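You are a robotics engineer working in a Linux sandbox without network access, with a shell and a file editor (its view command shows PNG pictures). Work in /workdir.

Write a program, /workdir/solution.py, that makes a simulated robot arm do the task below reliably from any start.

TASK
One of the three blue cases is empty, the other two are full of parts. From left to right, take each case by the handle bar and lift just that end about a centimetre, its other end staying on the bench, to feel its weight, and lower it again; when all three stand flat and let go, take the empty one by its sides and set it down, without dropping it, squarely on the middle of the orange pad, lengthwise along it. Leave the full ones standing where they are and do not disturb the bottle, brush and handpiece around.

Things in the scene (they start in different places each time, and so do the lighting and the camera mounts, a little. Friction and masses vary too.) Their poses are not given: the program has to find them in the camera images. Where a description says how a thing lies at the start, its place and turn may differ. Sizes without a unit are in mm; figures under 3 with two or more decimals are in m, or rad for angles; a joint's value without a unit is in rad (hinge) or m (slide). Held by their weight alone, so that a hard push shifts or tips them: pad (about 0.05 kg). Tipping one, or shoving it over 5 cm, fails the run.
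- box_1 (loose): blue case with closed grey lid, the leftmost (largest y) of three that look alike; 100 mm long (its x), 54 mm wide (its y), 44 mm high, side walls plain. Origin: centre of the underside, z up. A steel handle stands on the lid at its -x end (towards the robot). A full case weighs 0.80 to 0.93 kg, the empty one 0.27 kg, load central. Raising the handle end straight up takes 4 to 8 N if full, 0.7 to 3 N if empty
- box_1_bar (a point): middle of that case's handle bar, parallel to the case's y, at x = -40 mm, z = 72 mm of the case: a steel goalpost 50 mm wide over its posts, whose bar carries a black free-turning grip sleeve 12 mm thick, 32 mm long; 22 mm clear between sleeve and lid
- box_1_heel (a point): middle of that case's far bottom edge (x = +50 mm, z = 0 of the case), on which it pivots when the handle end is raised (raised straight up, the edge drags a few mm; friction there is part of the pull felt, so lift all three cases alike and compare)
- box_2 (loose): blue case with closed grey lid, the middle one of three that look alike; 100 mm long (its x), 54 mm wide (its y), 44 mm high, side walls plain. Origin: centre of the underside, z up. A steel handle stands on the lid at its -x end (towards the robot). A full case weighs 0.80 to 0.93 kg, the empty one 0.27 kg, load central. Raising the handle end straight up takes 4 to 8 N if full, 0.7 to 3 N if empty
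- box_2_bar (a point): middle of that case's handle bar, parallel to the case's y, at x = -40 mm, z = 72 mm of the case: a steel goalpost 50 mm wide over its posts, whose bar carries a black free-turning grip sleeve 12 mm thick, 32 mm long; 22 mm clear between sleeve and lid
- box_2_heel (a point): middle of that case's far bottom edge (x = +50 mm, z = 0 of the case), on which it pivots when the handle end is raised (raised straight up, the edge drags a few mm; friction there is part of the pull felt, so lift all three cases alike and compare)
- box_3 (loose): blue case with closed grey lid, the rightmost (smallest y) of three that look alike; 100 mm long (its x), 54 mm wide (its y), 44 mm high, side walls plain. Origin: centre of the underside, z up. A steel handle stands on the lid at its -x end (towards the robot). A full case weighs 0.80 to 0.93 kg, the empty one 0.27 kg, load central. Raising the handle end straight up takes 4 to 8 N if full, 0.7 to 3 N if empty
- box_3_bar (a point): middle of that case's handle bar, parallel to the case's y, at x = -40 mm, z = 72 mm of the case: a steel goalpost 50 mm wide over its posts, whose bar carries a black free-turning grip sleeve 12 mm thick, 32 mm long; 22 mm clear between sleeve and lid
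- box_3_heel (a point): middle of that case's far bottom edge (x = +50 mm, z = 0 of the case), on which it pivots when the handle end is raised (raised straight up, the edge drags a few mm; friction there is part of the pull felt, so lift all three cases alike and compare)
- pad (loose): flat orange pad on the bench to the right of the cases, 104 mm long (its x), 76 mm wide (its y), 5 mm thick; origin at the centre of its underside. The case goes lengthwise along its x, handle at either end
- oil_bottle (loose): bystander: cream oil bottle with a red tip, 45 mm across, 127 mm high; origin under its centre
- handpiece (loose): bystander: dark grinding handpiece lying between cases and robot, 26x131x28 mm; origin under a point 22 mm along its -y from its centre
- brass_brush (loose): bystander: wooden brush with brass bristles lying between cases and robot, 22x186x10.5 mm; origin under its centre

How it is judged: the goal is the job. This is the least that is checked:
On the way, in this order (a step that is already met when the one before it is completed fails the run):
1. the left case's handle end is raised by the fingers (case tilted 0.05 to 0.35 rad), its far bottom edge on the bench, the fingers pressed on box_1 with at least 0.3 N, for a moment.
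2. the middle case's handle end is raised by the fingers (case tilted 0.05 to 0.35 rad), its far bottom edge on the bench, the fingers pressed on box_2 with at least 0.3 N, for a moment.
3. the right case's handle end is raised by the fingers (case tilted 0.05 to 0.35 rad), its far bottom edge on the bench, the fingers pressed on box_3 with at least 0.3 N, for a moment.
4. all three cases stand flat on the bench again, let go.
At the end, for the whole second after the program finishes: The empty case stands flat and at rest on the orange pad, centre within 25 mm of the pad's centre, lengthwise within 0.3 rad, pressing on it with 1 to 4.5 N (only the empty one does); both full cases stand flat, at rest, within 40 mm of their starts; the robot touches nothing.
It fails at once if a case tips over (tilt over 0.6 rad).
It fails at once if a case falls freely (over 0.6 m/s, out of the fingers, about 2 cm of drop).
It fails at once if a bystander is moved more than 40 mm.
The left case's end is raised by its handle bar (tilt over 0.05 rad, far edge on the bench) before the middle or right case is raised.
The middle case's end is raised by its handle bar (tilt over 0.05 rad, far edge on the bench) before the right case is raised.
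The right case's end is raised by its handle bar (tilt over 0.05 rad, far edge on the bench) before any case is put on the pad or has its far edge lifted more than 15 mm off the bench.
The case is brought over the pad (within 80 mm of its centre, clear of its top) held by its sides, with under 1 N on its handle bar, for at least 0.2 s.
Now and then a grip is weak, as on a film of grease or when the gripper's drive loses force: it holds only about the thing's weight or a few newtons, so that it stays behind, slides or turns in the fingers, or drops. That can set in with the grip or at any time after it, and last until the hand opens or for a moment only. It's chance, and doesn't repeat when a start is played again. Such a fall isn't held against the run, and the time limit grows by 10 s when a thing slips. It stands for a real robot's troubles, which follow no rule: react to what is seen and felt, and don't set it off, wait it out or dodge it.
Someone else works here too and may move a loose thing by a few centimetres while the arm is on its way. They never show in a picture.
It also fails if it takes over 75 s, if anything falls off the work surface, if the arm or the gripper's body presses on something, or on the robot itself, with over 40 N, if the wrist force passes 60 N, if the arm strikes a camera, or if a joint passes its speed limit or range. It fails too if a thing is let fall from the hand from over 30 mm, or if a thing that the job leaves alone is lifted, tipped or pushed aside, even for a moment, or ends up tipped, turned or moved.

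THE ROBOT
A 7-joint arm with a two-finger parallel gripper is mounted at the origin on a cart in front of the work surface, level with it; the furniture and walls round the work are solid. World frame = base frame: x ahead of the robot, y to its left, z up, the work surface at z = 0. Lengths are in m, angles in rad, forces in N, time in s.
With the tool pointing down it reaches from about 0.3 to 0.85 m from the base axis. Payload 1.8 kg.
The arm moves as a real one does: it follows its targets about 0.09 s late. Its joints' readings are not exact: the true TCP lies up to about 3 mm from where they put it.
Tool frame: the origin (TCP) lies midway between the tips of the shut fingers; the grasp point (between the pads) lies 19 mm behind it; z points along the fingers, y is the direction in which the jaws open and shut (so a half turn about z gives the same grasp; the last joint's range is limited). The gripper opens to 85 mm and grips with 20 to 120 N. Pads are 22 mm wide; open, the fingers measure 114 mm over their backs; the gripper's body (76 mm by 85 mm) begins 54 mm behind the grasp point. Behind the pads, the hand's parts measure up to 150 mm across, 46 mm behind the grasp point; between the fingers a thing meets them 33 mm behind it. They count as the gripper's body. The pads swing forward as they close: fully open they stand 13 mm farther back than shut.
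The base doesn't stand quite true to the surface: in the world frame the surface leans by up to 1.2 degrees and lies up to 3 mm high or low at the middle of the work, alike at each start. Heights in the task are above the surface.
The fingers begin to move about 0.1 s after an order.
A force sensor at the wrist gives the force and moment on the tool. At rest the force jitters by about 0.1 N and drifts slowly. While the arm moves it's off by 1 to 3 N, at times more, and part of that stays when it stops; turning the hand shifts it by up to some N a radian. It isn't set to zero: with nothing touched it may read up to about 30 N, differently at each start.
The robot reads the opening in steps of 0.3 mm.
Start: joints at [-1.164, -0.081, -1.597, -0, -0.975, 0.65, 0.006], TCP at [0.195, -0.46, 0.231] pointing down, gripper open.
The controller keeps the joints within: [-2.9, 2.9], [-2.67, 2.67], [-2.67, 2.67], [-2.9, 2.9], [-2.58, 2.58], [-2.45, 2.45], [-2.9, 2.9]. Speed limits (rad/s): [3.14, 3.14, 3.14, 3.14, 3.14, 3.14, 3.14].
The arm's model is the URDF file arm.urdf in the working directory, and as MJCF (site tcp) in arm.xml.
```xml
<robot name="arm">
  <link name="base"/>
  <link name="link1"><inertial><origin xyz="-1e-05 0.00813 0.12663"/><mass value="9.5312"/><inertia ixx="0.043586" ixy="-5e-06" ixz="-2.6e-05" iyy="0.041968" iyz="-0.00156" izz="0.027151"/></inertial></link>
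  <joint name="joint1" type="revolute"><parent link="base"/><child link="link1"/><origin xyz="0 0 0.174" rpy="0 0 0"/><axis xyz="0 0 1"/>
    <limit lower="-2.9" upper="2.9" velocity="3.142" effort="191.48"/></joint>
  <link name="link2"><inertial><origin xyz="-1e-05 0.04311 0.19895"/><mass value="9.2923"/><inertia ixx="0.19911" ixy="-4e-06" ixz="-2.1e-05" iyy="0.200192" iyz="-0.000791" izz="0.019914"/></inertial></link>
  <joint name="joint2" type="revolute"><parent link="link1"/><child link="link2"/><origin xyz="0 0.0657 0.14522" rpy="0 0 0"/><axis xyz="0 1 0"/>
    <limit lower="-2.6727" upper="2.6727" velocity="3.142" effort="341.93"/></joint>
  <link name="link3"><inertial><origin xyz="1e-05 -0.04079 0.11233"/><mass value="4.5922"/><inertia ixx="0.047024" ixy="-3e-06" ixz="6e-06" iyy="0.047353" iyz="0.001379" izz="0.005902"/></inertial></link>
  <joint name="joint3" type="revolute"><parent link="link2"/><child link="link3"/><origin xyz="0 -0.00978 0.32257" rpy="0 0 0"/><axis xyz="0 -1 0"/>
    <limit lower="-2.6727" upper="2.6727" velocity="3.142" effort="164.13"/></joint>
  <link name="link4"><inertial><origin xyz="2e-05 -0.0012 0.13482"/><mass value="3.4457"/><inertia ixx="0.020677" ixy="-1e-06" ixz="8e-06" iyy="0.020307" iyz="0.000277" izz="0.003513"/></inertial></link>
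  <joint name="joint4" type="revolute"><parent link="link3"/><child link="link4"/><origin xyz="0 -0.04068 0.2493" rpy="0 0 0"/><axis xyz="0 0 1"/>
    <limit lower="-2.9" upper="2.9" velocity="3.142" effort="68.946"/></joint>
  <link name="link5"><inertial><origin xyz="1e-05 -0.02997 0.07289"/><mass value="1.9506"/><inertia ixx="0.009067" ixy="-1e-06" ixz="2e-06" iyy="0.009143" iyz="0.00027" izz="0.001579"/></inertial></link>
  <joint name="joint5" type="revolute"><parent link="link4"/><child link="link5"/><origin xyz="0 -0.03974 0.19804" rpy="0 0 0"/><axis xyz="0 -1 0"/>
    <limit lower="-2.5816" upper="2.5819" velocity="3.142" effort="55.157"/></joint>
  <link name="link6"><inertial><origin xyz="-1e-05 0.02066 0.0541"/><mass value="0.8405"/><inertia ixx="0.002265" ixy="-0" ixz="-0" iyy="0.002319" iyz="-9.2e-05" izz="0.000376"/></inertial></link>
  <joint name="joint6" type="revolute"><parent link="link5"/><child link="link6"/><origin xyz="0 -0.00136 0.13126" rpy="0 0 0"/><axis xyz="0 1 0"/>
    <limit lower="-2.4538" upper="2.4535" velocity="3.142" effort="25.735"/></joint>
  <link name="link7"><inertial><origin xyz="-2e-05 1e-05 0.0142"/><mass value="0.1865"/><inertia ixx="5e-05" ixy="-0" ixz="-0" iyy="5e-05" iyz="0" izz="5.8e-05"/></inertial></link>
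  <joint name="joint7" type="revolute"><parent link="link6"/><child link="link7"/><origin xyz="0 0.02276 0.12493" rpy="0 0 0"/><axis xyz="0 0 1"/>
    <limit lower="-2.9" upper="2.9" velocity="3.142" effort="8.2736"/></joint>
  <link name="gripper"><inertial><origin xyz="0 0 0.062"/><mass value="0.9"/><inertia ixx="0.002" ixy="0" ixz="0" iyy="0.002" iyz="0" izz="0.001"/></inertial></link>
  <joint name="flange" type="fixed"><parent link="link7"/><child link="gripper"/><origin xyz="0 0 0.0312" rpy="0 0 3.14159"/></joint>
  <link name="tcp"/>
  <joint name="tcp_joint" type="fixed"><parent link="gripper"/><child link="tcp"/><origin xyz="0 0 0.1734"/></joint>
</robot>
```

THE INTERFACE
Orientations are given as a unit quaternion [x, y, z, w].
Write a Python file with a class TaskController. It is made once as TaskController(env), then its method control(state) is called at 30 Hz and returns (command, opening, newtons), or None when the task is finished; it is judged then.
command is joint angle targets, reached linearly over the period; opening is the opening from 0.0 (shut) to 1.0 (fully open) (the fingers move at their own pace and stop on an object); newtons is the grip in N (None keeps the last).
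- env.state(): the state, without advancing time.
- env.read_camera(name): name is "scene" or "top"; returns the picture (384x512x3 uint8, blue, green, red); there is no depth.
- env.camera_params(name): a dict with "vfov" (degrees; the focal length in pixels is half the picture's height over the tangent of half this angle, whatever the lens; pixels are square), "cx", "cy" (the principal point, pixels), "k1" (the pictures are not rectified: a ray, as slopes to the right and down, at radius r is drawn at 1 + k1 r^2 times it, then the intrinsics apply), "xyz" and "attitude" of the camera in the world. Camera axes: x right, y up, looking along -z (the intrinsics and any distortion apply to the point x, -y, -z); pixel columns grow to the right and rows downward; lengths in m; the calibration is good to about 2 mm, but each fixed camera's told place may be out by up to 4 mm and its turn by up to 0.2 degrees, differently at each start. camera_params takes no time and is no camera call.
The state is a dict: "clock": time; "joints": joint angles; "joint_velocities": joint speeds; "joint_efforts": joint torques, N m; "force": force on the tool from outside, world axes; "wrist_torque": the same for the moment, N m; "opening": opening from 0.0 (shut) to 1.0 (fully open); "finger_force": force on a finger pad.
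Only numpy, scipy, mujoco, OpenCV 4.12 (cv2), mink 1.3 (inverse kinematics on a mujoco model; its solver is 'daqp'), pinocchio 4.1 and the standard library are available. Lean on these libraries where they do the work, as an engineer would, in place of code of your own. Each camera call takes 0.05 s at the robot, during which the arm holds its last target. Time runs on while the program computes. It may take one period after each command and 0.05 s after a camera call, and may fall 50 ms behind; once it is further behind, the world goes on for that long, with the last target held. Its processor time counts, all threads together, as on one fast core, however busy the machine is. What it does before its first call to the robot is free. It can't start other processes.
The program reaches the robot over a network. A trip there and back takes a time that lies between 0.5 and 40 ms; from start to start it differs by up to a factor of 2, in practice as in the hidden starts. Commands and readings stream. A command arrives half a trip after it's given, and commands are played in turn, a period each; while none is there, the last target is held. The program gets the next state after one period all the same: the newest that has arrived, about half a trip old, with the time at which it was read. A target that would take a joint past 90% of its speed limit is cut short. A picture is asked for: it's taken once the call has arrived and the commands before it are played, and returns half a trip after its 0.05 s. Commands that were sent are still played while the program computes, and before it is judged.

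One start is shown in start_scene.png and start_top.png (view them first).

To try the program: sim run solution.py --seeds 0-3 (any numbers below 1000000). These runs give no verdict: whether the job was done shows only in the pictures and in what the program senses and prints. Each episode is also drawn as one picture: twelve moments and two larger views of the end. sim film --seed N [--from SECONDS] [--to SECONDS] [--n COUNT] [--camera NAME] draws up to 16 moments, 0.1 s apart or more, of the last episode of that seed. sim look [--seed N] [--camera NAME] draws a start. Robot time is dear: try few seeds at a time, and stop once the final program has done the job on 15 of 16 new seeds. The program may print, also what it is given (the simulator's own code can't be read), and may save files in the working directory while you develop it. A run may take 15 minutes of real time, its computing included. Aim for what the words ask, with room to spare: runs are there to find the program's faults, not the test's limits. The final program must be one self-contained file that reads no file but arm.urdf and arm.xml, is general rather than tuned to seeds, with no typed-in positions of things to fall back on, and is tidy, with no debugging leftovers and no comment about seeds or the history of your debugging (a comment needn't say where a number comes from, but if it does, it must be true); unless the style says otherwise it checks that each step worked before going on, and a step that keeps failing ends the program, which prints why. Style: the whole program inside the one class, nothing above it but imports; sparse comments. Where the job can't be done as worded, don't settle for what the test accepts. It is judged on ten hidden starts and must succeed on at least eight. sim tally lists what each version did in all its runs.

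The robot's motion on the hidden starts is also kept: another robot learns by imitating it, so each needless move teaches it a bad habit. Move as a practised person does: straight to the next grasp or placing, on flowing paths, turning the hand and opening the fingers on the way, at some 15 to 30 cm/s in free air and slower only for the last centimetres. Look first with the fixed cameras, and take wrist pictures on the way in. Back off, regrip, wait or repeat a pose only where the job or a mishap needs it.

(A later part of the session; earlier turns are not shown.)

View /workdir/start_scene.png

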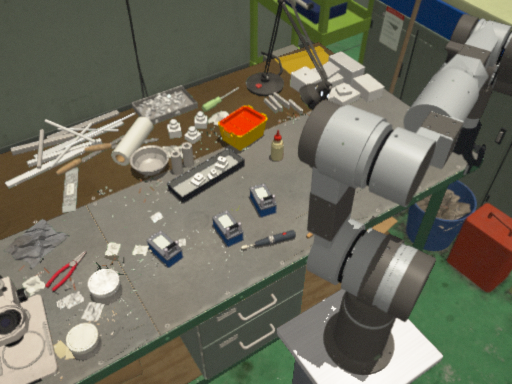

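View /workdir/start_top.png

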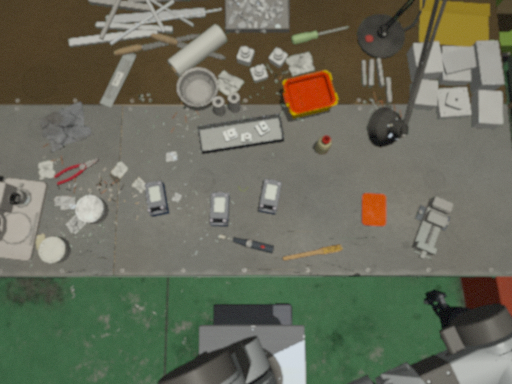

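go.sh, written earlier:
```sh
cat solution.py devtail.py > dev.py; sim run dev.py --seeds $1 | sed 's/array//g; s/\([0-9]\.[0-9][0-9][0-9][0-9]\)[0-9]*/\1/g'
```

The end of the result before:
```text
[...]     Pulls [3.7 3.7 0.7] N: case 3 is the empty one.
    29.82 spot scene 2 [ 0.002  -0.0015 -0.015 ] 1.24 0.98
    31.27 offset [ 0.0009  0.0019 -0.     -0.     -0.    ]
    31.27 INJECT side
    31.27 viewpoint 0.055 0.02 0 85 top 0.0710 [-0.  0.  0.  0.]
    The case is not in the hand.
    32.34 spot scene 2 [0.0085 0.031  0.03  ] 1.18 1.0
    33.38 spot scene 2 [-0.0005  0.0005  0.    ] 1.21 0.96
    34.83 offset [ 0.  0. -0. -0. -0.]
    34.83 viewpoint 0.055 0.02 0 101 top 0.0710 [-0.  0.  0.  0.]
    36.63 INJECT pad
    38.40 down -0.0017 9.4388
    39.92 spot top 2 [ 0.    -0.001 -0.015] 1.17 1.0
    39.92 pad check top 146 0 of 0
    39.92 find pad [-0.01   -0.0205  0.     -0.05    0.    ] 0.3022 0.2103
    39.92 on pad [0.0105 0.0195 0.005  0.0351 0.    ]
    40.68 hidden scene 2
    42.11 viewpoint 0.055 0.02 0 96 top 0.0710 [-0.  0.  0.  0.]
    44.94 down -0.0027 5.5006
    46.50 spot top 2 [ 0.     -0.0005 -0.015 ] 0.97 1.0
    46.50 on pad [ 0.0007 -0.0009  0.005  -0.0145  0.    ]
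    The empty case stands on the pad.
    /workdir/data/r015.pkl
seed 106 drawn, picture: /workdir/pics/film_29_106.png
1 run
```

```bash
cd /workdir; cat > an2.py <<'E'
import pickle,glob,numpy as np
np.set_printoptions(precision=1,suppress=True,linewidth=220)
for f in sorted(glob.glob('data/r0*.pkl'))[1:]:
    L,P=pickle.load(open(f,'rb'));g=(L[:,13]>5)&(L[:,12]<.2);st=np.flatnonzero(np.diff(g.astype(int))==1);en=np.flatnonzero(np.diff(g.astype(int))==-1);o=''
    for a,b in zip(st,en):
        z0=L[a-8:a,11].mean();S=L[a:b];top=np.flatnonzero(S[:,3]>S[:,3].max()-1e-6)
        if len(top)<8 or S[:,3].max()-S[0,3]<.005:continue
        k=top[-1];hold=S[k-8:k,11].mean()-z0;d=S[k,7]-S[k:,7];ld=S[k:,11]-z0;m=(d>.001)&(d<.008)
        c=np.flatnonzero(ld>1.5)
        o+=' | %4.1f n%d mean %4.1f max %4.1f td %4.1f'%(hold,m.sum(),ld[m].mean() if m.any() else 9,ld[m].max() if m.any() else 9,d[c[0]]*1e3 if len(c) else -1)
    print(f[6:9],o)
E
python an2.py
```

```text
001  | -5.0 n3 mean -3.7 max -2.8 td 12.2 | -1.9 n3 mean -0.7 max  0.0 td 12.4 | -5.6 n4 mean -4.3 max -2.6 td 11.7
002  | -5.3 n3 mean -4.5 max -3.7 td 12.1 | -5.6 n4 mean -4.6 max -2.9 td -1.0 | -2.0 n3 mean -1.2 max -0.7 td 12.2
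003  | -1.6 n3 mean -0.6 max  0.2 td 12.0 | -5.2 n3 mean -3.4 max -1.9 td 11.9 | -5.2 n4 mean -3.6 max -2.5 td 11.9
004  | -5.3 n3 mean -4.0 max -2.7 td 11.8 | -2.0 n3 mean -1.9 max -0.4 td 12.2 | -4.5 n3 mean -4.3 max -4.0 td 12.0
005  | -5.4 n3 mean -4.5 max -3.7 td 12.3 | -5.6 n3 mean -4.1 max -3.5 td 12.2 | -1.5 n3 mean -1.1 max -0.4 td 12.0
006  | -5.4 n4 mean -4.3 max -2.5 td 11.9 | -5.1 n3 mean -2.9 max -1.9 td 11.9 | -1.9 n4 mean -1.4 max  0.3 td 12.0
007  | -1.7 n4 mean -1.1 max  0.1 td -1.0 | -5.6 n4 mean -3.8 max -3.2 td 11.7 | -5.4 n3 mean -3.5 max -2.0 td 11.8
008  | -5.3 n3 mean -3.8 max -2.8 td -1.0 | -1.7 n3 mean -2.1 max -0.8 td 12.3 | -3.6 n3 mean -4.7 max -3.8 td 12.3
009  | -2.3 n3 mean -1.5 max -0.8 td 12.0 | -5.6 n4 mean -3.8 max -2.4 td 11.8 | -4.2 n3 mean -4.1 max -3.0 td 12.0
010  | -1.7 n3 mean -1.4 max -0.2 td 12.2 | -5.6 n4 mean -4.7 max -3.3 td 11.7 | -4.7 n3 mean -3.8 max -2.2 td 12.1
011  | -1.8 n3 mean -1.2 max -0.2 td 12.0 | -5.1 n4 mean -4.4 max -3.2 td 12.0 | -4.9 n4 mean -3.2 max -2.3 td 11.9
012  | -1.8 n4 mean -2.3 max -0.9 td 11.6 | -4.9 n3 mean -3.1 max -2.3 td 12.1 | -5.5 n4 mean -4.1 max -2.2 td -1.0
013  | -4.2 n3 mean -3.3 max -2.6 td 12.5 | -5.3 n4 mean -3.6 max -2.2 td 12.0 | -1.7 n4 mean -1.9 max -1.4 td 12.0
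014  | -1.8 n3 mean -1.3 max -0.7 td 12.1 | -5.4 n4 mean -4.0 max -2.2 td 12.0 | -5.7 n4 mean -4.4 max -3.2 td 11.8
015  | -5.1 n11 mean -5.8 max -5.5 td -1.0 | -5.3 n4 mean -4.5 max -3.5 td 11.3 | -5.6 n4 mean -4.7 max -2.9 td 10.6 | -1.5 n4 mean -1.3 max -0.3 td 11.4
```

```bash
cd /workdir; python - <<'E'
from ed import Ed
e=Ed()
e.between('        tilt = self.measure_tilt','        lever = ','''        self.note('heft', i, force, self.state['finger_force'])
        hung = self.holding(self.SLEEVE) and force[2] < -0.6 and (yield from self.lower(lift, zero))
        yield from self.release(self.BAR_OPENING)
        if not hung:
            yield from self.wait(self.stroke(home - self.goal, ramp=0.25) + 0.1)
            return None
''')
e.rep('    def deliver(','''    def lower(self, lift, zero):
        """Lowers the bar until the case stands; True if it hung on the hand most of the way down."""
        top = self.hand_pose(self.state["joints"])[2]
        self.stroke(-lift - [0, 0, 0.0015, 0], ramp=0.35)
        loads, drop = [], 0
        while self.strokes:
            yield from self.tick()
            load, drop = self.state["force"][2] - zero[2], top - self.hand_pose(self.state["joints"])[2]
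            if load > 3:
                self.halt()
            elif 0.0005 < drop < 0.010:
                loads.append(load)
        self.note('lowered', drop, np.mean(loads or [9]))
        return drop > 0.007 and sum(loads) < 0

    def deliver(''')
e.between('    def measure_tilt','    def blobs','')
e.between('    def learn_offset','    # ---- the hand','''    def learn_offset(self, i, held):
        """The held point of case i lies midway between the jaws, which shows how far the cameras are out."""
        view = self.look("scene")
        along = np.array([np.cos(self.goal[3]), np.sin(self.goal[3]), 0, 0, 0])
        pose, moves = self.cases[i] - self.bias["scene"], np.linspace(-0.012, 0.012, 25)[:, None] * along
        shifts = self.project(view, pose[:3] + moves[:, :3]) - self.project(view, pose[:3])
        contrast, seen, length = self.match(view, self.slopes(view, pose[:3], 0.02), self.case_faces, pose, shifts)
        best = np.argmax(contrast)
        if seen[best] > 0.3 * length:
            self.cases[i] += moves[best]
            correction = 0.7 * along * (along[:2] @ (self.goal[:2] - self.place(self.cases[i], held)[:2]))
            self.note('offset', correction)
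            for known in (self.cases, self.pad, *self.bias.values()):
                known += correction

''')
e.rep('''    def travel(self, target, height):
        """Up to the height, across, wide of the bottle, and down to the target."""''','''    def travel(self, target, height, head_start=0.26):
        """Up to the height, across, wide of the bottle, and down to the target."""''')
e.rep('start = self.stroke([0, 0, height - self.goal[2], 0], speed=0.22, ramp=0.32) - 0.38','start = max(self.stroke([0, 0, height - self.goal[2], 0], speed=0.22, ramp=0.32) - 0.38, head_start)')
e.rep('self.travel(near, near[2]) - 0.13','self.travel(near, near[2], 0.38) - 0.13')
e.save()
s=open('inject.py').read()
s=s.replace("s.loose=(s.time,s.time+.9,.0128)","s.loose=(s.time+(0,.38,.7)[i],s.time+(.9,.5,.9)[i],.0128)")
open('inject.py','w').write(s)
E
. ./inj.sh; inj 13 "bar0 bar1 bar2 moved0 slide"; bash go.sh 14-17 | grep -v "grip\|offset\|pad check top 0 0\|printed\|spot top [12] \|drawn"
```

```text
seed 13: ran (38.5 s, 0.13 s of it while the program computed)
  peaks (forces smoothed over 0.04 s; joint_speed as a share of its limit): {'wrist_N': 8.52, 'joint_speed': 0.37}; upsets: ['pad was moved 32 mm at 17.8 s']
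    0.12 survey True [[0.584, 0.283, 0.0, -0.52, 0.0], [0.533, 0.156, 0.0, -0.05, 0.0], [0.633, -0.121, 0.0, -0.185, 0.0]] [ 0.6362 -0.3101  0.      0.585   0.    ] [ 0.683  -0.2029] [ 0.0005 -0.0035  0.      0.      0.    ] {'scene': 0.1918, 'top': 0.0749}
    0.12 INJECT moved0
    3.67 spot scene 0 [-0.0255  0.025  -0.2   ] 1.15 0.74
    4.71 spot top 1 [ 0.     -0.0005  0.    ] 0.99 1.0
    5.21 offset [-0.0012  0.0007  0.      0.      0.    ]
    5.21 INJECT bar0
    6.31 heft 0 [-0.0832  0.4802  1.0171] 30.2885
    The bar of case 1 slipped.
    7.17 spot top 1 [0. 0. 0.] 0.99 1.0
    7.67 offset [-0.0004  0.0002  0.      0.      0.    ]
    8.78 heft 0 [ 0.0149  0.3727 -1.9386] 29.1878
    9.51 lowered 0.0129 -1.7038
    10.90 spot scene 1 [ 0.     0.001 -0.015] 1.37 0.7
    11.59 spot top 2 [-0.0005  0.0005  0.    ] 1.21 1.0
    12.09 offset [-0.  0.  0.  0.  0.]
    12.09 INJECT bar1
    13.19 heft 1 [ 0.1322 -0.1143  1.3535] 31.2914
    The bar of case 2 slipped.
    14.06 spot top 2 [0. 0. 0.] 1.2 1.0
    14.56 offset [-0.0021  0.0001  0.      0.      0.    ]
    15.66 heft 1 [-0.1396  0.9446 -4.6157] 29.2916
    16.19 lowered 0.0108 -4.1865
    18.09 spot scene 2 [ 0.0005 -0.0015 -0.015 ] 1.27 0.77
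    18.78 pad check top 156 67 of 404
    18.78 PAD MOVED [-0.017  -0.0265  0.      0.      0.    ] 0.3229 0.9215
    19.27 offset [-0.  0.  0.  0.  0.]
    19.27 INJECT bar2
    20.38 heft 2 [-2.0771  0.3851  1.8503] 30.0471
    The bar of case 3 slipped.
    21.73 offset [-0.0014  0.0003  0.      0.      0.    ]
    22.83 heft 2 [-1.2654  0.1189 -3.9828] 29.3239
    23.47 lowered 0.0104 -5.2716
    Pulls [1.5 3.3 3.7] N: case 1 is the empty one.
    25.77 spot scene 0 [0.0015 0.0015 0.    ] 1.11 0.97
    27.23 offset [-0.0003 -0.0006  0.      0.      0.    ]
    27.23 INJECT slide
    27.23 viewpoint 0 0 0.07 159 top 0.121 [-0.6106  0.3352  0.548  -0.042 ]
    The case is not in the hand.
    28.02 spot scene 0 [ 0.002 -0.002  0.   ] 1.09 0.92
    29.05 spot scene 0 [-0.001   0.0005  0.    ] 1.09 0.98
    30.51 offset [ 0.0003  0.0006 -0.     -0.     -0.    ]
    30.51 viewpoint 0 0 0.07 159 top 0.121 [-0.3779  0.4167 -0.0824 -0.301 ]
    35.14 down 8.0000e-05 7.6206
    37.20 spot top 0 [ 0.0015 -0.0015  0.015 ] 1.14 1.0
    37.20 on pad [ 0.0029 -0.0026  0.005   0.015   0.    ]
    The empty case stands on the pad.
    /workdir/data/r016.pkl
seed 13 drawn, picture: /workdir/pics/film_30_13.png
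1 run
seed 14: ran (25.82 s, 0.18 s of it while the program computed)
  peaks (forces smoothed over 0.04 s; joint_speed as a share of its limit): {'wrist_N': 7.33, 'joint_speed': 0.52}
    0.12 survey True [[0.554, 0.304, 0.0, 0.102, 0.0], [0.597, 0.123, 0.0, 0.617, 0.0], [0.476, -0.031, 0.0, -0.448, 0.0]] [ 0.6201 -0.3239  0.     -0.56    0.    ] [ 0.6884 -0.2208] [ 0.006  -0.0025  0.      0.      0.    ] {'scene': 0.1370, 'top': 0.1012}
    3.68 spot scene 0 [-0.001  0.    -0.03 ] 1.04 0.76
    5.98 heft 0 [-0.2886  0.2865 -5.3475] 29.2367
    6.62 lowered 0.0122 -4.5477
    8.22 spot scene 1 [ 0.0005 -0.0005  0.015 ] 1.16 0.98
    10.52 heft 1 [ 0.2813 -0.7394 -4.8915] 29.2092
    11.25 lowered 0.0123 -3.7273
    12.75 spot scene 2 [0.    0.001 0.025] 1.13 0.65
    15.05 heft 2 [ 0.257   0.0271 -1.7279] 29.2160
    15.65 lowered 0.0118 -0.9710
    Pulls [3.9 3.5 1. ] N: case 3 is the empty one.
    17.44 spot scene 2 [ 0.     -0.0005  0.    ] 1.06 0.98
    18.89 viewpoint 0.055 0.02 0.07 110 top 0.0710 [-0.  0.  0.  0.]
    22.42 down -0.0013 6.1813
    24.47 on pad [ 0.0028 -0.0033  0.005   0.0149  0.    ]
    The empty case stands on the pad.
    /workdir/data/r017.pkl
seed 15: ran (25.07 s, 0.12 s of it while the program computed)
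  peaks (forces smoothed over 0.04 s; joint_speed as a share of its limit): {'wrist_N': 8.35, 'joint_speed': 0.31}
    0.12 survey False [[0.518, 0.157, 0.0, -0.265, 0.0], [0.506, 0.042, 0.0, -0.2, 0.0], [0.473, -0.106, 0.0, -0.048, 0.0]] [ 0.6146 -0.2557  0.      0.345   0.    ] [ 0.64   -0.1443] [ 0.0005 -0.0055  0.      0.      0.    ] {'scene': 0.1767, 'top': 0.0472}
    3.17 spot scene 0 [0.0005 0.     0.015 ] 1.04 0.64
    5.47 heft 0 [ 0.5659 -0.1383 -1.3538] 29.2161
    6.03 lowered 0.0119 -1.8500
    7.30 spot scene 1 [ 0.001  -0.0005 -0.015 ] 1.39 0.68
    9.59 heft 1 [ 0.4501 -0.2923 -5.9271] 29.1595
    10.26 lowered 0.0118 -4.3610
    11.66 spot scene 2 [-0.0005 -0.006  -0.145 ] 1.17 0.83
    13.96 heft 2 [-0.0105 -0.5952 -5.9067] 29.9781
    14.69 lowered 0.0118 -4.7929
    Pulls [0.5 3.7 4.1] N: case 1 is the empty one.
    16.52 spot scene 0 [ 0.     -0.0015  0.    ] 1.02 0.99
    18.02 viewpoint 0.06 0.04 0 176 top 0.121 [-0.  0.  0. -0.]
    22.23 down -0.0013 5.6365
    23.76 spot top 0 [-0.003   0.0045  0.135 ] 0.93 0.92
    23.76 on pad [-0.002   0.0044  0.005   0.1354  0.    ]
    The empty case stands on the pad.
    /workdir/data/r020.pkl
seed 16: ran (24.52 s, 0.13 s of it while the program computed)
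  peaks (forces smoothed over 0.04 s; joint_speed as a share of its limit): {'wrist_N': 7.64, 'joint_speed': 0.52}; upsets: ['pad was moved 20 mm at 11.5 s']
    0.12 survey False [[0.58, 0.161, 0.0, 0.102, 0.0], [0.63, -0.039, 0.0, 0.478, 0.0], [0.612, -0.174, 0.0, 0.375, 0.0]] [ 0.551  -0.3626  0.      0.335   0.    ] [ 0.6948 -0.2441] [ 0.005  0.006  0.    -0.     0.   ] {'scene': 0.2139, 'top': 0.0688}
    3.24 spot scene 0 [ 0.     0.    -0.015] 1.06 0.89
    5.54 heft 0 [ 0.1383  0.7533 -4.5823] 29.2427
    6.11 lowered 0.0119 -4.1708
    7.74 spot scene 1 [ 0.    -0.001  0.   ] 0.92 0.98
    8.43 hidden top 2
    10.03 heft 1 [-0.1269 -0.8866 -4.3383] 29.2789
    10.56 lowered 0.0119 -4.3184
    11.88 spot scene 2 [ 0.      0.0005 -0.025 ] 1.05 0.67
    12.58 pad check top 1 55 of 165
    12.58 PAD MOVED [ 0.0195 -0.0035  0.     -0.04    0.    ] 0.3013 0.4527
    14.18 heft 2 [-0.0045 -0.1774 -1.5804] 29.1808
    14.82 lowered 0.0121 -0.9339
    Pulls [3.  3.4 1.1] N: case 3 is the empty one.
    16.62 spot scene 2 [ 0.0015  0.0025 -0.015 ] 1.12 0.47
    17.68 PAD MOVED [ 0.0195 -0.0045  0.     -0.01    0.    ] 0.3125 0.8137
    18.07 viewpoint 0.055 0.02 0 135 top 0.0710 [-0.      0.      0.      6.2832]
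    21.69 down -0.0017 13.9977
    23.22 on pad [ 0.0046 -0.003   0.005   0.0003  0.    ]
    The empty case stands on the pad.
    /workdir/data/r019.pkl
seed 17: ran (27.61 s, 0.12 s of it while the program computed)
  peaks (forces smoothed over 0.04 s; joint_speed as a share of its limit): {'wrist_N': 6.36, 'joint_speed': 0.26}
    0.12 survey False [[0.595, 0.244, 0.0, 0.072, 0.0], [0.452, 0.103, 0.0, 0.305, 0.0], [0.562, -0.186, 0.0, 0.095, 0.0]] [ 0.4912 -0.3855  0.      0.375   0.    ] [ 0.6864 -0.2273] [0.0085 0.0005 0.     0.     0.    ] {'scene': 0.2013, 'top': 0.0651}
    3.53 spot scene 0 [0. 0. 0.] 1.0 0.79
    5.82 heft 0 [-0.4165  0.2606 -1.8999] 29.2077
    6.45 lowered 0.0123 -1.3541
    8.05 spot scene 1 [ 0.     -0.0005 -0.015 ] 1.02 0.91
    10.35 heft 1 [ 0.0245  0.4031 -4.9597] 29.1805
    11.08 lowered 0.0120 -4.2904
    13.02 spot scene 2 [ 0.0025 -0.001   0.    ] 0.97 0.64
    15.32 heft 2 [ 0.609  -0.4906 -4.6516] 29.2063
    15.95 lowered 0.0119 -3.5627
    Pulls [1.6 3.3 2.8] N: case 1 is the empty one.
    18.41 spot scene 0 [ 0.002 -0.001  0.   ] 1.04 0.91
    19.86 viewpoint 0.055 0 0 191 top 0.121 [-0.  0.  0. -0.]
    24.78 down -0.0013 18.3330
    26.31 spot top 0 [-0.0005 -0.0035  0.01  ] 1.05 1.0
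    26.31 on pad [ 0.     -0.0038  0.005   0.0102  0.    ]
    The empty case stands on the pad.
    /workdir/data/r018.pkl
4 run
```

```bash
cd /workdir; cat > an3.py <<'E'
import pickle,glob,numpy as np
R=[]
for f in sorted(glob.glob('data/r0*.pkl'))[1:]:
    if f[6:9] in('015','016'):continue
    L,P=pickle.load(open(f,'rb'));g=(L[:,13]>5)&(L[:,12]<.2);st=np.flatnonzero(np.diff(g.astype(int))==1);en=np.flatnonzero(np.diff(g.astype(int))==-1)
    for a,b in zip(st,en):
        S=L[a:b];top=np.flatnonzero(S[:,3]>S[:,3].max()-1e-6);k=top[-1];u=S[k,1:3]-S[0,1:3];u/=np.linalg.norm(u)
        a0=a
        while L[a0,13]>.2:a0-=1
        b1=b+1
        while L[b1,13]>.2:b1+=1
        H=S[k-8:k+1,9:12].mean(0);z0=L[a0-7:a0+1,9:12].mean(0);z1=L[b1:b1+7,9:12].mean(0)
        R.append([[(H-z)[:2]@u,(H-z)[2]] for z in(z0,(z0+z1)/2)])
R=np.array(R)
for j in(0,1):
  E=R[:,j,1]>-3
  for k in(0,.3,.5,.7,1.04):
    p=-(R[:,j,1]+k*R[:,j,0]);T=np.sort(p.reshape(-1,3));print(j,k,'empty %.2f±%.2f max %.2f  full %.2f±%.2f min %.2f  min gap %.2f'%(p[E].mean(),p[E].std(),p[E].max(),p[~E].mean(),p[~E].std(),p[~E].min(),(T[:,1]-T[:,0]).min()))
E
python an3.py; python rv.py 20
```

View /workdir/z2.png

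```text
0 0 empty 1.74±0.21 max 2.27  full 5.12±0.51 min 3.57  min gap 1.95
0 0.3 empty 1.72±0.25 max 2.20  full 5.10±0.42 min 3.88  min gap 2.16
0 0.5 empty 1.70±0.29 max 2.16  full 5.08±0.37 min 4.09  min gap 2.24
0 0.7 empty 1.69±0.35 max 2.17  full 5.07±0.35 min 4.23  min gap 2.06
0 1.04 empty 1.67±0.45 max 2.29  full 5.05±0.38 min 4.06  min gap 1.76
1 0 empty 1.80±0.18 max 2.16  full 5.19±0.50 min 3.65  min gap 1.95
1 0.3 empty 1.79±0.20 max 2.12  full 5.17±0.40 min 3.97  min gap 2.23
1 0.5 empty 1.78±0.24 max 2.14  full 5.16±0.35 min 4.18  min gap 2.41
1 0.7 empty 1.77±0.28 max 2.15  full 5.16±0.32 min 4.39  min gap 2.52
1 1.04 empty 1.76±0.36 max 2.23  full 5.14±0.33 min 4.50  min gap 2.27
```

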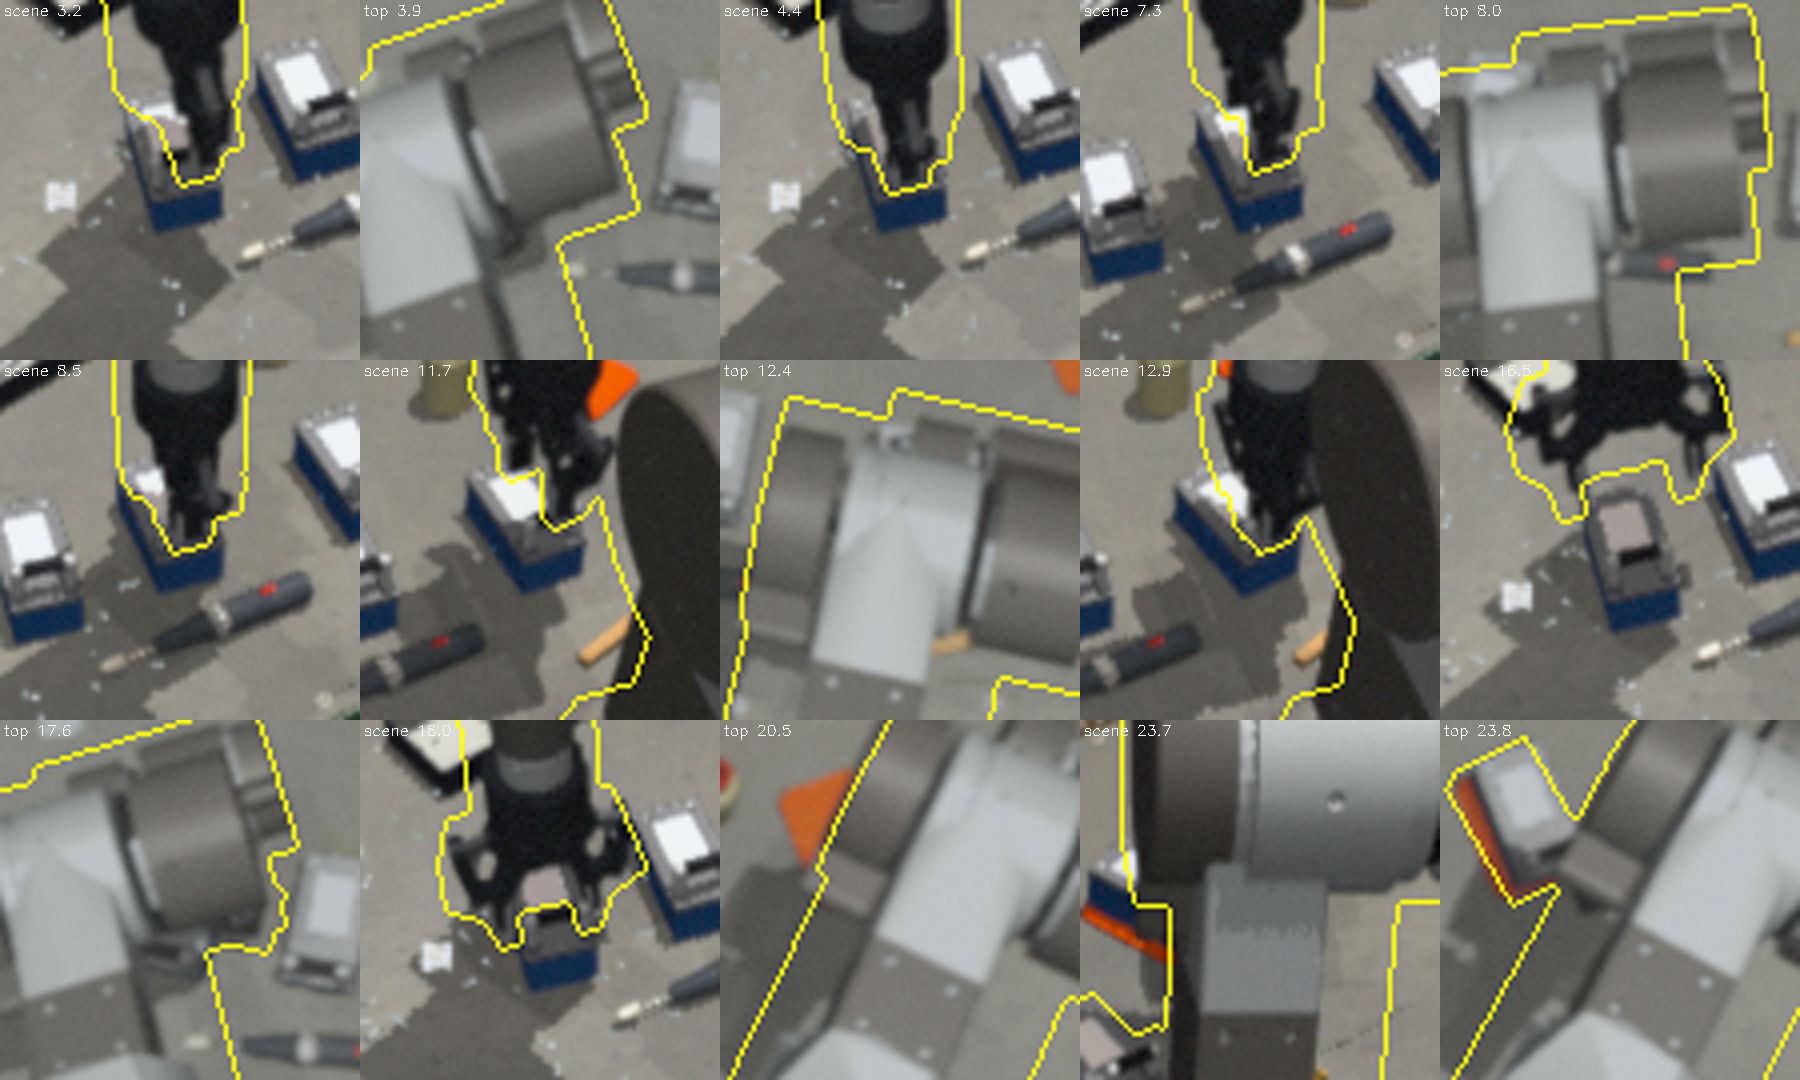

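```bash
cd /workdir; cat > an4.py <<'E'
from off import *
t=make();t.note=lambda*a:0
D=[pickle.load(open(f,'rb'))[1] for f in sorted(glob.glob('data/r0*.pkl'))[6:] if f[6:9] not in('015','016')]
base=T.colours
def variant(d,hi,gain):
    def c(s,image):
        out=base(s,image)
        if d:
            g=image.astype(np.float32).sum(2)+3;l=np.log(g/np.median(g[::4,::4]))
            out[1]=gain*np.minimum(cv2.morphologyEx(np.maximum(l,-.6),cv2.MORPH_TOPHAT,cv2.getStructuringElement(cv2.MORPH_ELLIPSE,(d,d))),hi)
        return out
    return c
for cfg in((0,0,0),(13,.7,1),(13,.4,1.5),(15,.5,1),(13,.3,2)):
    T.colours=variant(*cfg);E={'hover':[],'topnext':[],'final':[],'sv':[]}
    for P in D:
        t.bias={k:np.zeros(5) for k in t.bias};C0=P[2]['cases']
        S=[t.locate(P[0]['view'],t.case_faces,c,.04,.48) for c in C0];U=[t.locate(P[1]['view'],t.case_faces,c,.024,.24) for c in C0]
        ref={'scene':min(s[1] for s in S),'top':min(s[1] for s in U)};dd=np.array([a[0]-b[0] for a,b in zip(S,U)]);dd[:,:2]-=np.median(dd[:,:2],0)
        for x in dd:E['sv'].append((np.hypot(*x[:2])*1e3,abs(x[3]),ref['top']))
        seen=set()
        for p in P[2:]:
            v=p['view']
            if v['name']=='scene' and abs(p['pose'][2]-.095)<.004 and p['state']['opening']<.6:
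                i=len(seen);seen.add(i);r=t.locate(v,t.case_faces,S[i][0]+[.013,-.011,0,.05,0],.06,.48);e=r[0]-S[i][0];E['hover'].append((np.hypot(*e[:2])*1e3,abs(e[3]),r[1]/ref['scene']))
        p=P[-1];v=dict(p['view']);t.cameras={'top':{k:v[k] for k in('name','axes','eye','centre','focal','k1')}};v['clear']=t.outlook('top',p['state']['joints'],[])['clear'];t.bias=p['bias']
        c=p['cases'][np.argmin(np.hypot(*(p['cases']-p['pad'])[:,:2].T))];r=t.locate(v,t.case_faces,c,.08,.6);e=r[0]-c;E['final'].append((np.hypot(*e[:2])*1e3,abs(e[3]),r[1]/ref['top']))
    print(cfg)
    for k in('sv','hover','final'):
        e=np.array(E[k]);print('  ',k,'rms',np.sqrt((e[:,:2]**2).mean(0)),'max',e[:,:2].max(0),'min contrast',e[:,2].min().round(2))
E
python an4.py
```

```text
(0, 0, 0)
   sv rms [2.194 0.035] max [10.     0.145] min contrast 0.05
   hover rms [0.641 0.013] max [1.581 0.035] min contrast 0.92
   final rms [4.489 0.039] max [7.018 0.135] min contrast 0.92
(13, 0.7, 1)
   sv rms [1.24  0.016] max [3.905 0.04 ] min contrast 0.04
   hover rms [0.764 0.017] max [2.915 0.065] min contrast 0.89
   final rms [4.261 0.017] max [7.   0.04] min contrast 0.81
(13, 0.4, 1.5)
   sv rms [1.313 0.017] max [3.354 0.04 ] min contrast 0.05
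   hover rms [1.783 0.036] max [7.649 0.17 ] min contrast 0.66
   final rms [4.285 0.017] max [7.018 0.04 ] min contrast 0.8
(15, 0.5, 1)
   sv rms [1.179 0.019] max [3.354 0.045] min contrast 0.04
   hover rms [0.716 0.014] max [2.062 0.05 ] min contrast 0.85
   final rms [4.374 0.016] max [7.   0.04] min contrast 0.83
(13, 0.3, 2)
   sv rms [1.238 0.018] max [3.606 0.045] min contrast 0.06
   hover rms [1.917 0.038] max [6.5   0.145] min contrast 0.68
   final rms [4.172 0.016] max [6.519 0.04 ] min contrast 0.77
```

```bash
cd /workdir; python - <<'E'
from ed import Ed
e=Ed()
e.rep('''        return [np.clip((blue - red) / (blue + red + 20), 0.08, 0.4) * 2.5, np.clip(light, -0.35, 0.7),
''','''        wider_than_label = cv2.getStructuringElement(cv2.MORPH_ELLIPSE, (15, 15))
        pale = cv2.morphologyEx(np.maximum(light, -0.6), cv2.MORPH_TOPHAT, wider_than_label)
        return [np.clip((blue - red) / (blue + red + 20), 0.08, 0.4) * 2.5, np.minimum(pale, 0.5),
''')
e.rep('contrast < 0.6 * self.contrast','contrast < 0.55 * self.contrast')
e.between('        lever = ','    def lower','''        # Friction at the heel trades upward for forward pull, so the latter counts too.
        return -force @ [0.6 * np.cos(flat[3]), 0.6 * np.sin(flat[3]), 1]

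''')
e.rep('''"""Returns the pull across the lever from heel to bar, which friction at the
        heel does not change, or None if the bar slipped. Ends with the fingers open."""''','''"""Swings the bar up about the heel and back, and lets go; returns the pull, or None if it slipped."""''')
e.rep('pulls.min() + 1.0','pulls.min() + 1.3')
e.rep('''        trial = mink.Configuration(self.model, self.ik.q)
''','''        trial = mink.Configuration(self.model, self.ik.q)
        for pose in np.linspace(self.goal, self.above_pad(), 10):
            self.solve(trial, pose, 1)
''')
e.rep('joints, carried = self.solve(trial, pose, 8), [np.append(pose + self.hold, 0)]','joints, cases = self.solve(trial, pose, 3), [*others, np.append(pose + self.hold, 0)]')
e.rep('self.outlook(name, joints, carried)','self.outlook(name, joints, cases)')
e.rep('self.pad_has_moved(self.look(name, [self.cases[i]]))','self.pad_has_moved(self.look(name, self.cases))')
e.rep('self.find_pad(self.look("top", [self.cases[i]]))','self.find_pad(self.look("top", self.cases))')
e.rep('''        self.strokes, self.goal = [], self.pose.copy()
''','''        """Stops, taking back what the arm still lags behind in going down."""
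        self.pose[2] = max(self.pose[2], self.hand_pose(self.state["joints"])[2] - 0.001)
        self.strokes, self.goal = [], self.pose.copy()
''')
e.rep('speed=0.05, ramp=0.2','speed=0.04, ramp=0.2')
e.between('    def survey','        orange = self.orange(top','''    def survey(self):
        scene, top = self.look("scene"), self.look("top")
        self.find_cases(scene, top)
''')
e.rep('    def watch_bench','''    def find_cases(self, scene, top):
        """By their blue walls from the side, and by their labels from above where the arm is in the way."""
        walls = self.blobs(scene, self.colours(scene["image"])[self.BLUE] > 0.45, 0.017, 20, 900)
        oblique = self.distinct([self.locate(scene, self.case_faces, p, 0.06, 0.84) for p in walls], [], 0.07)
        if not oblique:
            raise self.Failure("no case is to be seen.")
        above = [self.locate(top, self.case_faces, pose, 0.024, 0.12) for pose, _, _ in oblique]
        self.contrast = {"scene": min(fit[1] for fit in oblique), "top": min(fit[1] for fit in above)}
        oblique, above = (np.array([fit[0] for fit in fits]) for fits in (oblique, above))
        # The cameras' mounting errors are independent, so the truth is taken to lie between them.
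        disagreement = np.median(oblique - above, axis=0) * [1, 1, 0, 0, 0]
        self.bias = {"scene": -0.55 * disagreement, "top": 0.45 * disagreement}
        cases = list((oblique + self.bias["scene"] + above + self.bias["top"]) / 2)
        if len(cases) < 3:
            labels = self.blobs(top, self.colours(top["image"])[self.PALE] > 0.08, 0.044, 40, 400)
            hidden = [p for p in labels if self.share_in_view(scene, self.case_faces, p) < 0.99]
            fits = [self.locate(top, self.case_faces, p, 0.024, 0.84) for p in hidden]
            self.note('from above', fits)
            cases += [fit[0] for fit in self.distinct(fits, cases, 0.55 * self.contrast["top"])]
        if len(cases) < 3:
            raise self.Failure("fewer than three cases are to be seen.")
        self.cases = np.array(sorted(cases, key=lambda pose: -pose[1]))

    @staticmethod
    def distinct(fits, known, least_contrast):
        """The best clear fits that lie apart, as many as make three with the known cases."""
        kept = []
        for fit in sorted(fits, key=lambda fit: -fit[1]):
            apart = all(np.hypot(*(fit[0] - pose)[:2]) > 0.05 for pose in known + [k[0] for k in kept])
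            if apart and fit[1] > least_contrast and fit[2] > 0.85:
                kept.append(fit)
        return kept[:3 - len(known)]

    def watch_bench''')
e.rep("self.bottle, disagreement, self.contrast","self.bottle, self.bias['top'][:2]/.45, self.contrast")
e.save()
s=open('inject.py').read()
s=s.replace("    def tick(s):","""    def set_down(s,i):
        if s.once('low'): s.hold[2]+=.014
        return (yield from super().set_down(i))
    def tick(s):""")
open('inject.py','w').write(s)
E
cat > sv.py <<'E'
from off import *
for f in sorted(glob.glob('data/r0*.pkl')):
    P=pickle.load(open(f,'rb'))[1];t=make();t.note=lambda*a:print(a) if a[0]!='survey' else 0
    t.cameras={x['view']['name']:{k:x['view'][k] for k in('name','axes','eye','centre','focal','k1')} for x in P[:2]};t.env.read_camera=lambda n:P[n=='top']['view']['image']
    a=time.time();t.survey();print(f[6:9],round(time.time()-a,2),np.abs(t.cases-P[2]['cases']).max(0)[[0,1,3]],end=' | ')
E
python sv.py; echo; . ./inj.sh; inj 114 "low"
```

```text
000 0.11 [0. 0. 0.] | 001 0.11 [0.   0.   0.01] | 002 0.1 [0.    0.    0.007] | 003 0.1 [0.    0.    0.002] | 004 0.1 [0.    0.    0.008] | 005 0.13 [0.    0.    0.017] | 006 0.1 [0.   0.   0.01] | 007 0.1 [0.    0.    0.008] | 008 0.1 [0.001 0.004 0.075] | 009 0.1 [0. 0. 0.] | 010 0.1 [0.    0.    0.008] | 011 0.1 [0.    0.    0.008] | 012 0.1 [0.    0.    0.008] | 013 0.1 [0. 0. 0.] | 014 0.1 [0.    0.    0.008] | 015 0.11 [0. 0. 0.] | 016 0.11 [0.025 0.025 0.2  ] | 017 0.11 [0.    0.001 0.005] | 018 0.11 [0. 0. 0.] | 019 0.11 [0.   0.   0.01] | 020 0.11 [0.    0.004 0.065] | 
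seed 114: ran (27.14 s, 0.26 s of it while the program computed)
  peaks (forces smoothed over 0.04 s; joint_speed as a share of its limit): {'wrist_N': 11.78, 'joint_speed': 0.35}
    0.12 from above [(([ 0.6198, -0.3099,  0.    ,  0.36  ,  0.    ]), 0.0223, 0.9999), (([ 0.4989, -0.4309,  0.    ,  0.975 ,  0.    ]), 0.0044, 0.9999), (([ 0.4709, -0.402 ,  0.    , -0.64  ,  0.    ]), 0.0091, 0.9999), (([ 0.4498, -0.2515,  0.    , -0.45  ,  0.    ]), 0.0453, 0.9999), (([ 0.4176, -0.2245,  0.    , -0.23  ,  0.    ]), 0.0218, 1.0000), (([ 0.4278, -0.2742,  0.    , -0.99  ,  0.    ]), 0.0180, 1.0), (([ 0.4014, -0.4497,  0.    ,  0.99  ,  0.    ]), 0.0081, 1.0000), (([ 0.3941, -0.2309,  0.    ,  0.815 ,  0.    ]), 0.0187, 1.0000), (([ 0.3004, -0.0064,  0.    ,  0.85  ,  0.    ]), 0.0154, 1.0000), (([ 0.3071, -0.1474,  0.    , -0.465 ,  0.    ]), 0.0113, 0.9999), (([ 0.3232, -0.7104,  0.    , -0.095 ,  0.    ]), 0.0162, 1.0000), (([ 0.2981, -0.6005,  0.    ,  0.96  ,  0.    ]), 0.0141, 0.9999), (([ 0.2809, -0.5329,  0.    ,  0.35  ,  0.    ]), 0.0085, 0.6862), (([ 0.2745, -0.6097,  0.    ,  0.83  ,  0.    ]), 0.0072, 0.9981), (([ 0.2558, -0.75  ,  0.    , -0.95  ,  0.    ]), 0.0093, 0.8418)]
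    0.12 survey False [[0.4, 0.287, 0.0, 0.72, 0.0], [0.473, 0.155, 0.0, 0.592, 0.0], [0.45, -0.252, 0.0, -0.45, 0.0]] [ 0.4823 -0.4246  0.     -0.265   0.    ] [ 0.6184 -0.3077] [0.0065 0.0095] {'scene': 0.2050, 'top': 0.0598}
    3.51 spot scene 0 [0. 0. 0.] 0.99 0.98
    4.21 spot top 1 [ 0.      0.0005 -0.015 ] 1.11 1.0
    4.71 offset [ 0.0005  0.0005 -0.     -0.     -0.    ]
    5.81 heft 0 [ 0.2225  0.3757 -5.3121] 29.2222
    6.51 lowered 0.0116 -4.4589
    7.88 spot scene 1 [ 0.     -0.0005  0.015 ] 0.99 1.0
    8.57 spot top 2 [0.0025 0.0055 0.08  ] 1.08 1.0
    9.07 offset [ 0.0006  0.0004 -0.     -0.     -0.    ]
    10.17 heft 1 [ 0.0529  0.06   -1.52  ] 29.2065
    10.80 lowered 0.0117 -1.2816
    12.97 hidden scene 2
    15.26 heft 2 [-0.0402 -0.5867 -4.5431] 29.2153
    15.89 lowered 0.0115 -4.6671
    Pulls [5.1 1.5 4.4] N: case 2 is the empty one.
    18.28 spot scene 1 [-0.001   0.0005  0.    ] 1.0 0.9
    19.75 offset [ 0.0008 -0.0012  0.      0.      0.    ]
    19.75 viewpoint 0.055 0 0 86 top 0.121 [-0.  0.  0. -0.]
    23.52 INJECT low
    24.32 down 0.0142 13.5947
    25.84 spot top 1 [ 0.    -0.003  0.015] 1.14 1.0
    25.84 on pad [ 0.0002 -0.0031  0.005   0.0152  0.    ]
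    The empty case stands on the pad.
    /workdir/data/r021.pkl
seed 114 drawn, picture: /workdir/pics/film_35_114.png
1 run
```

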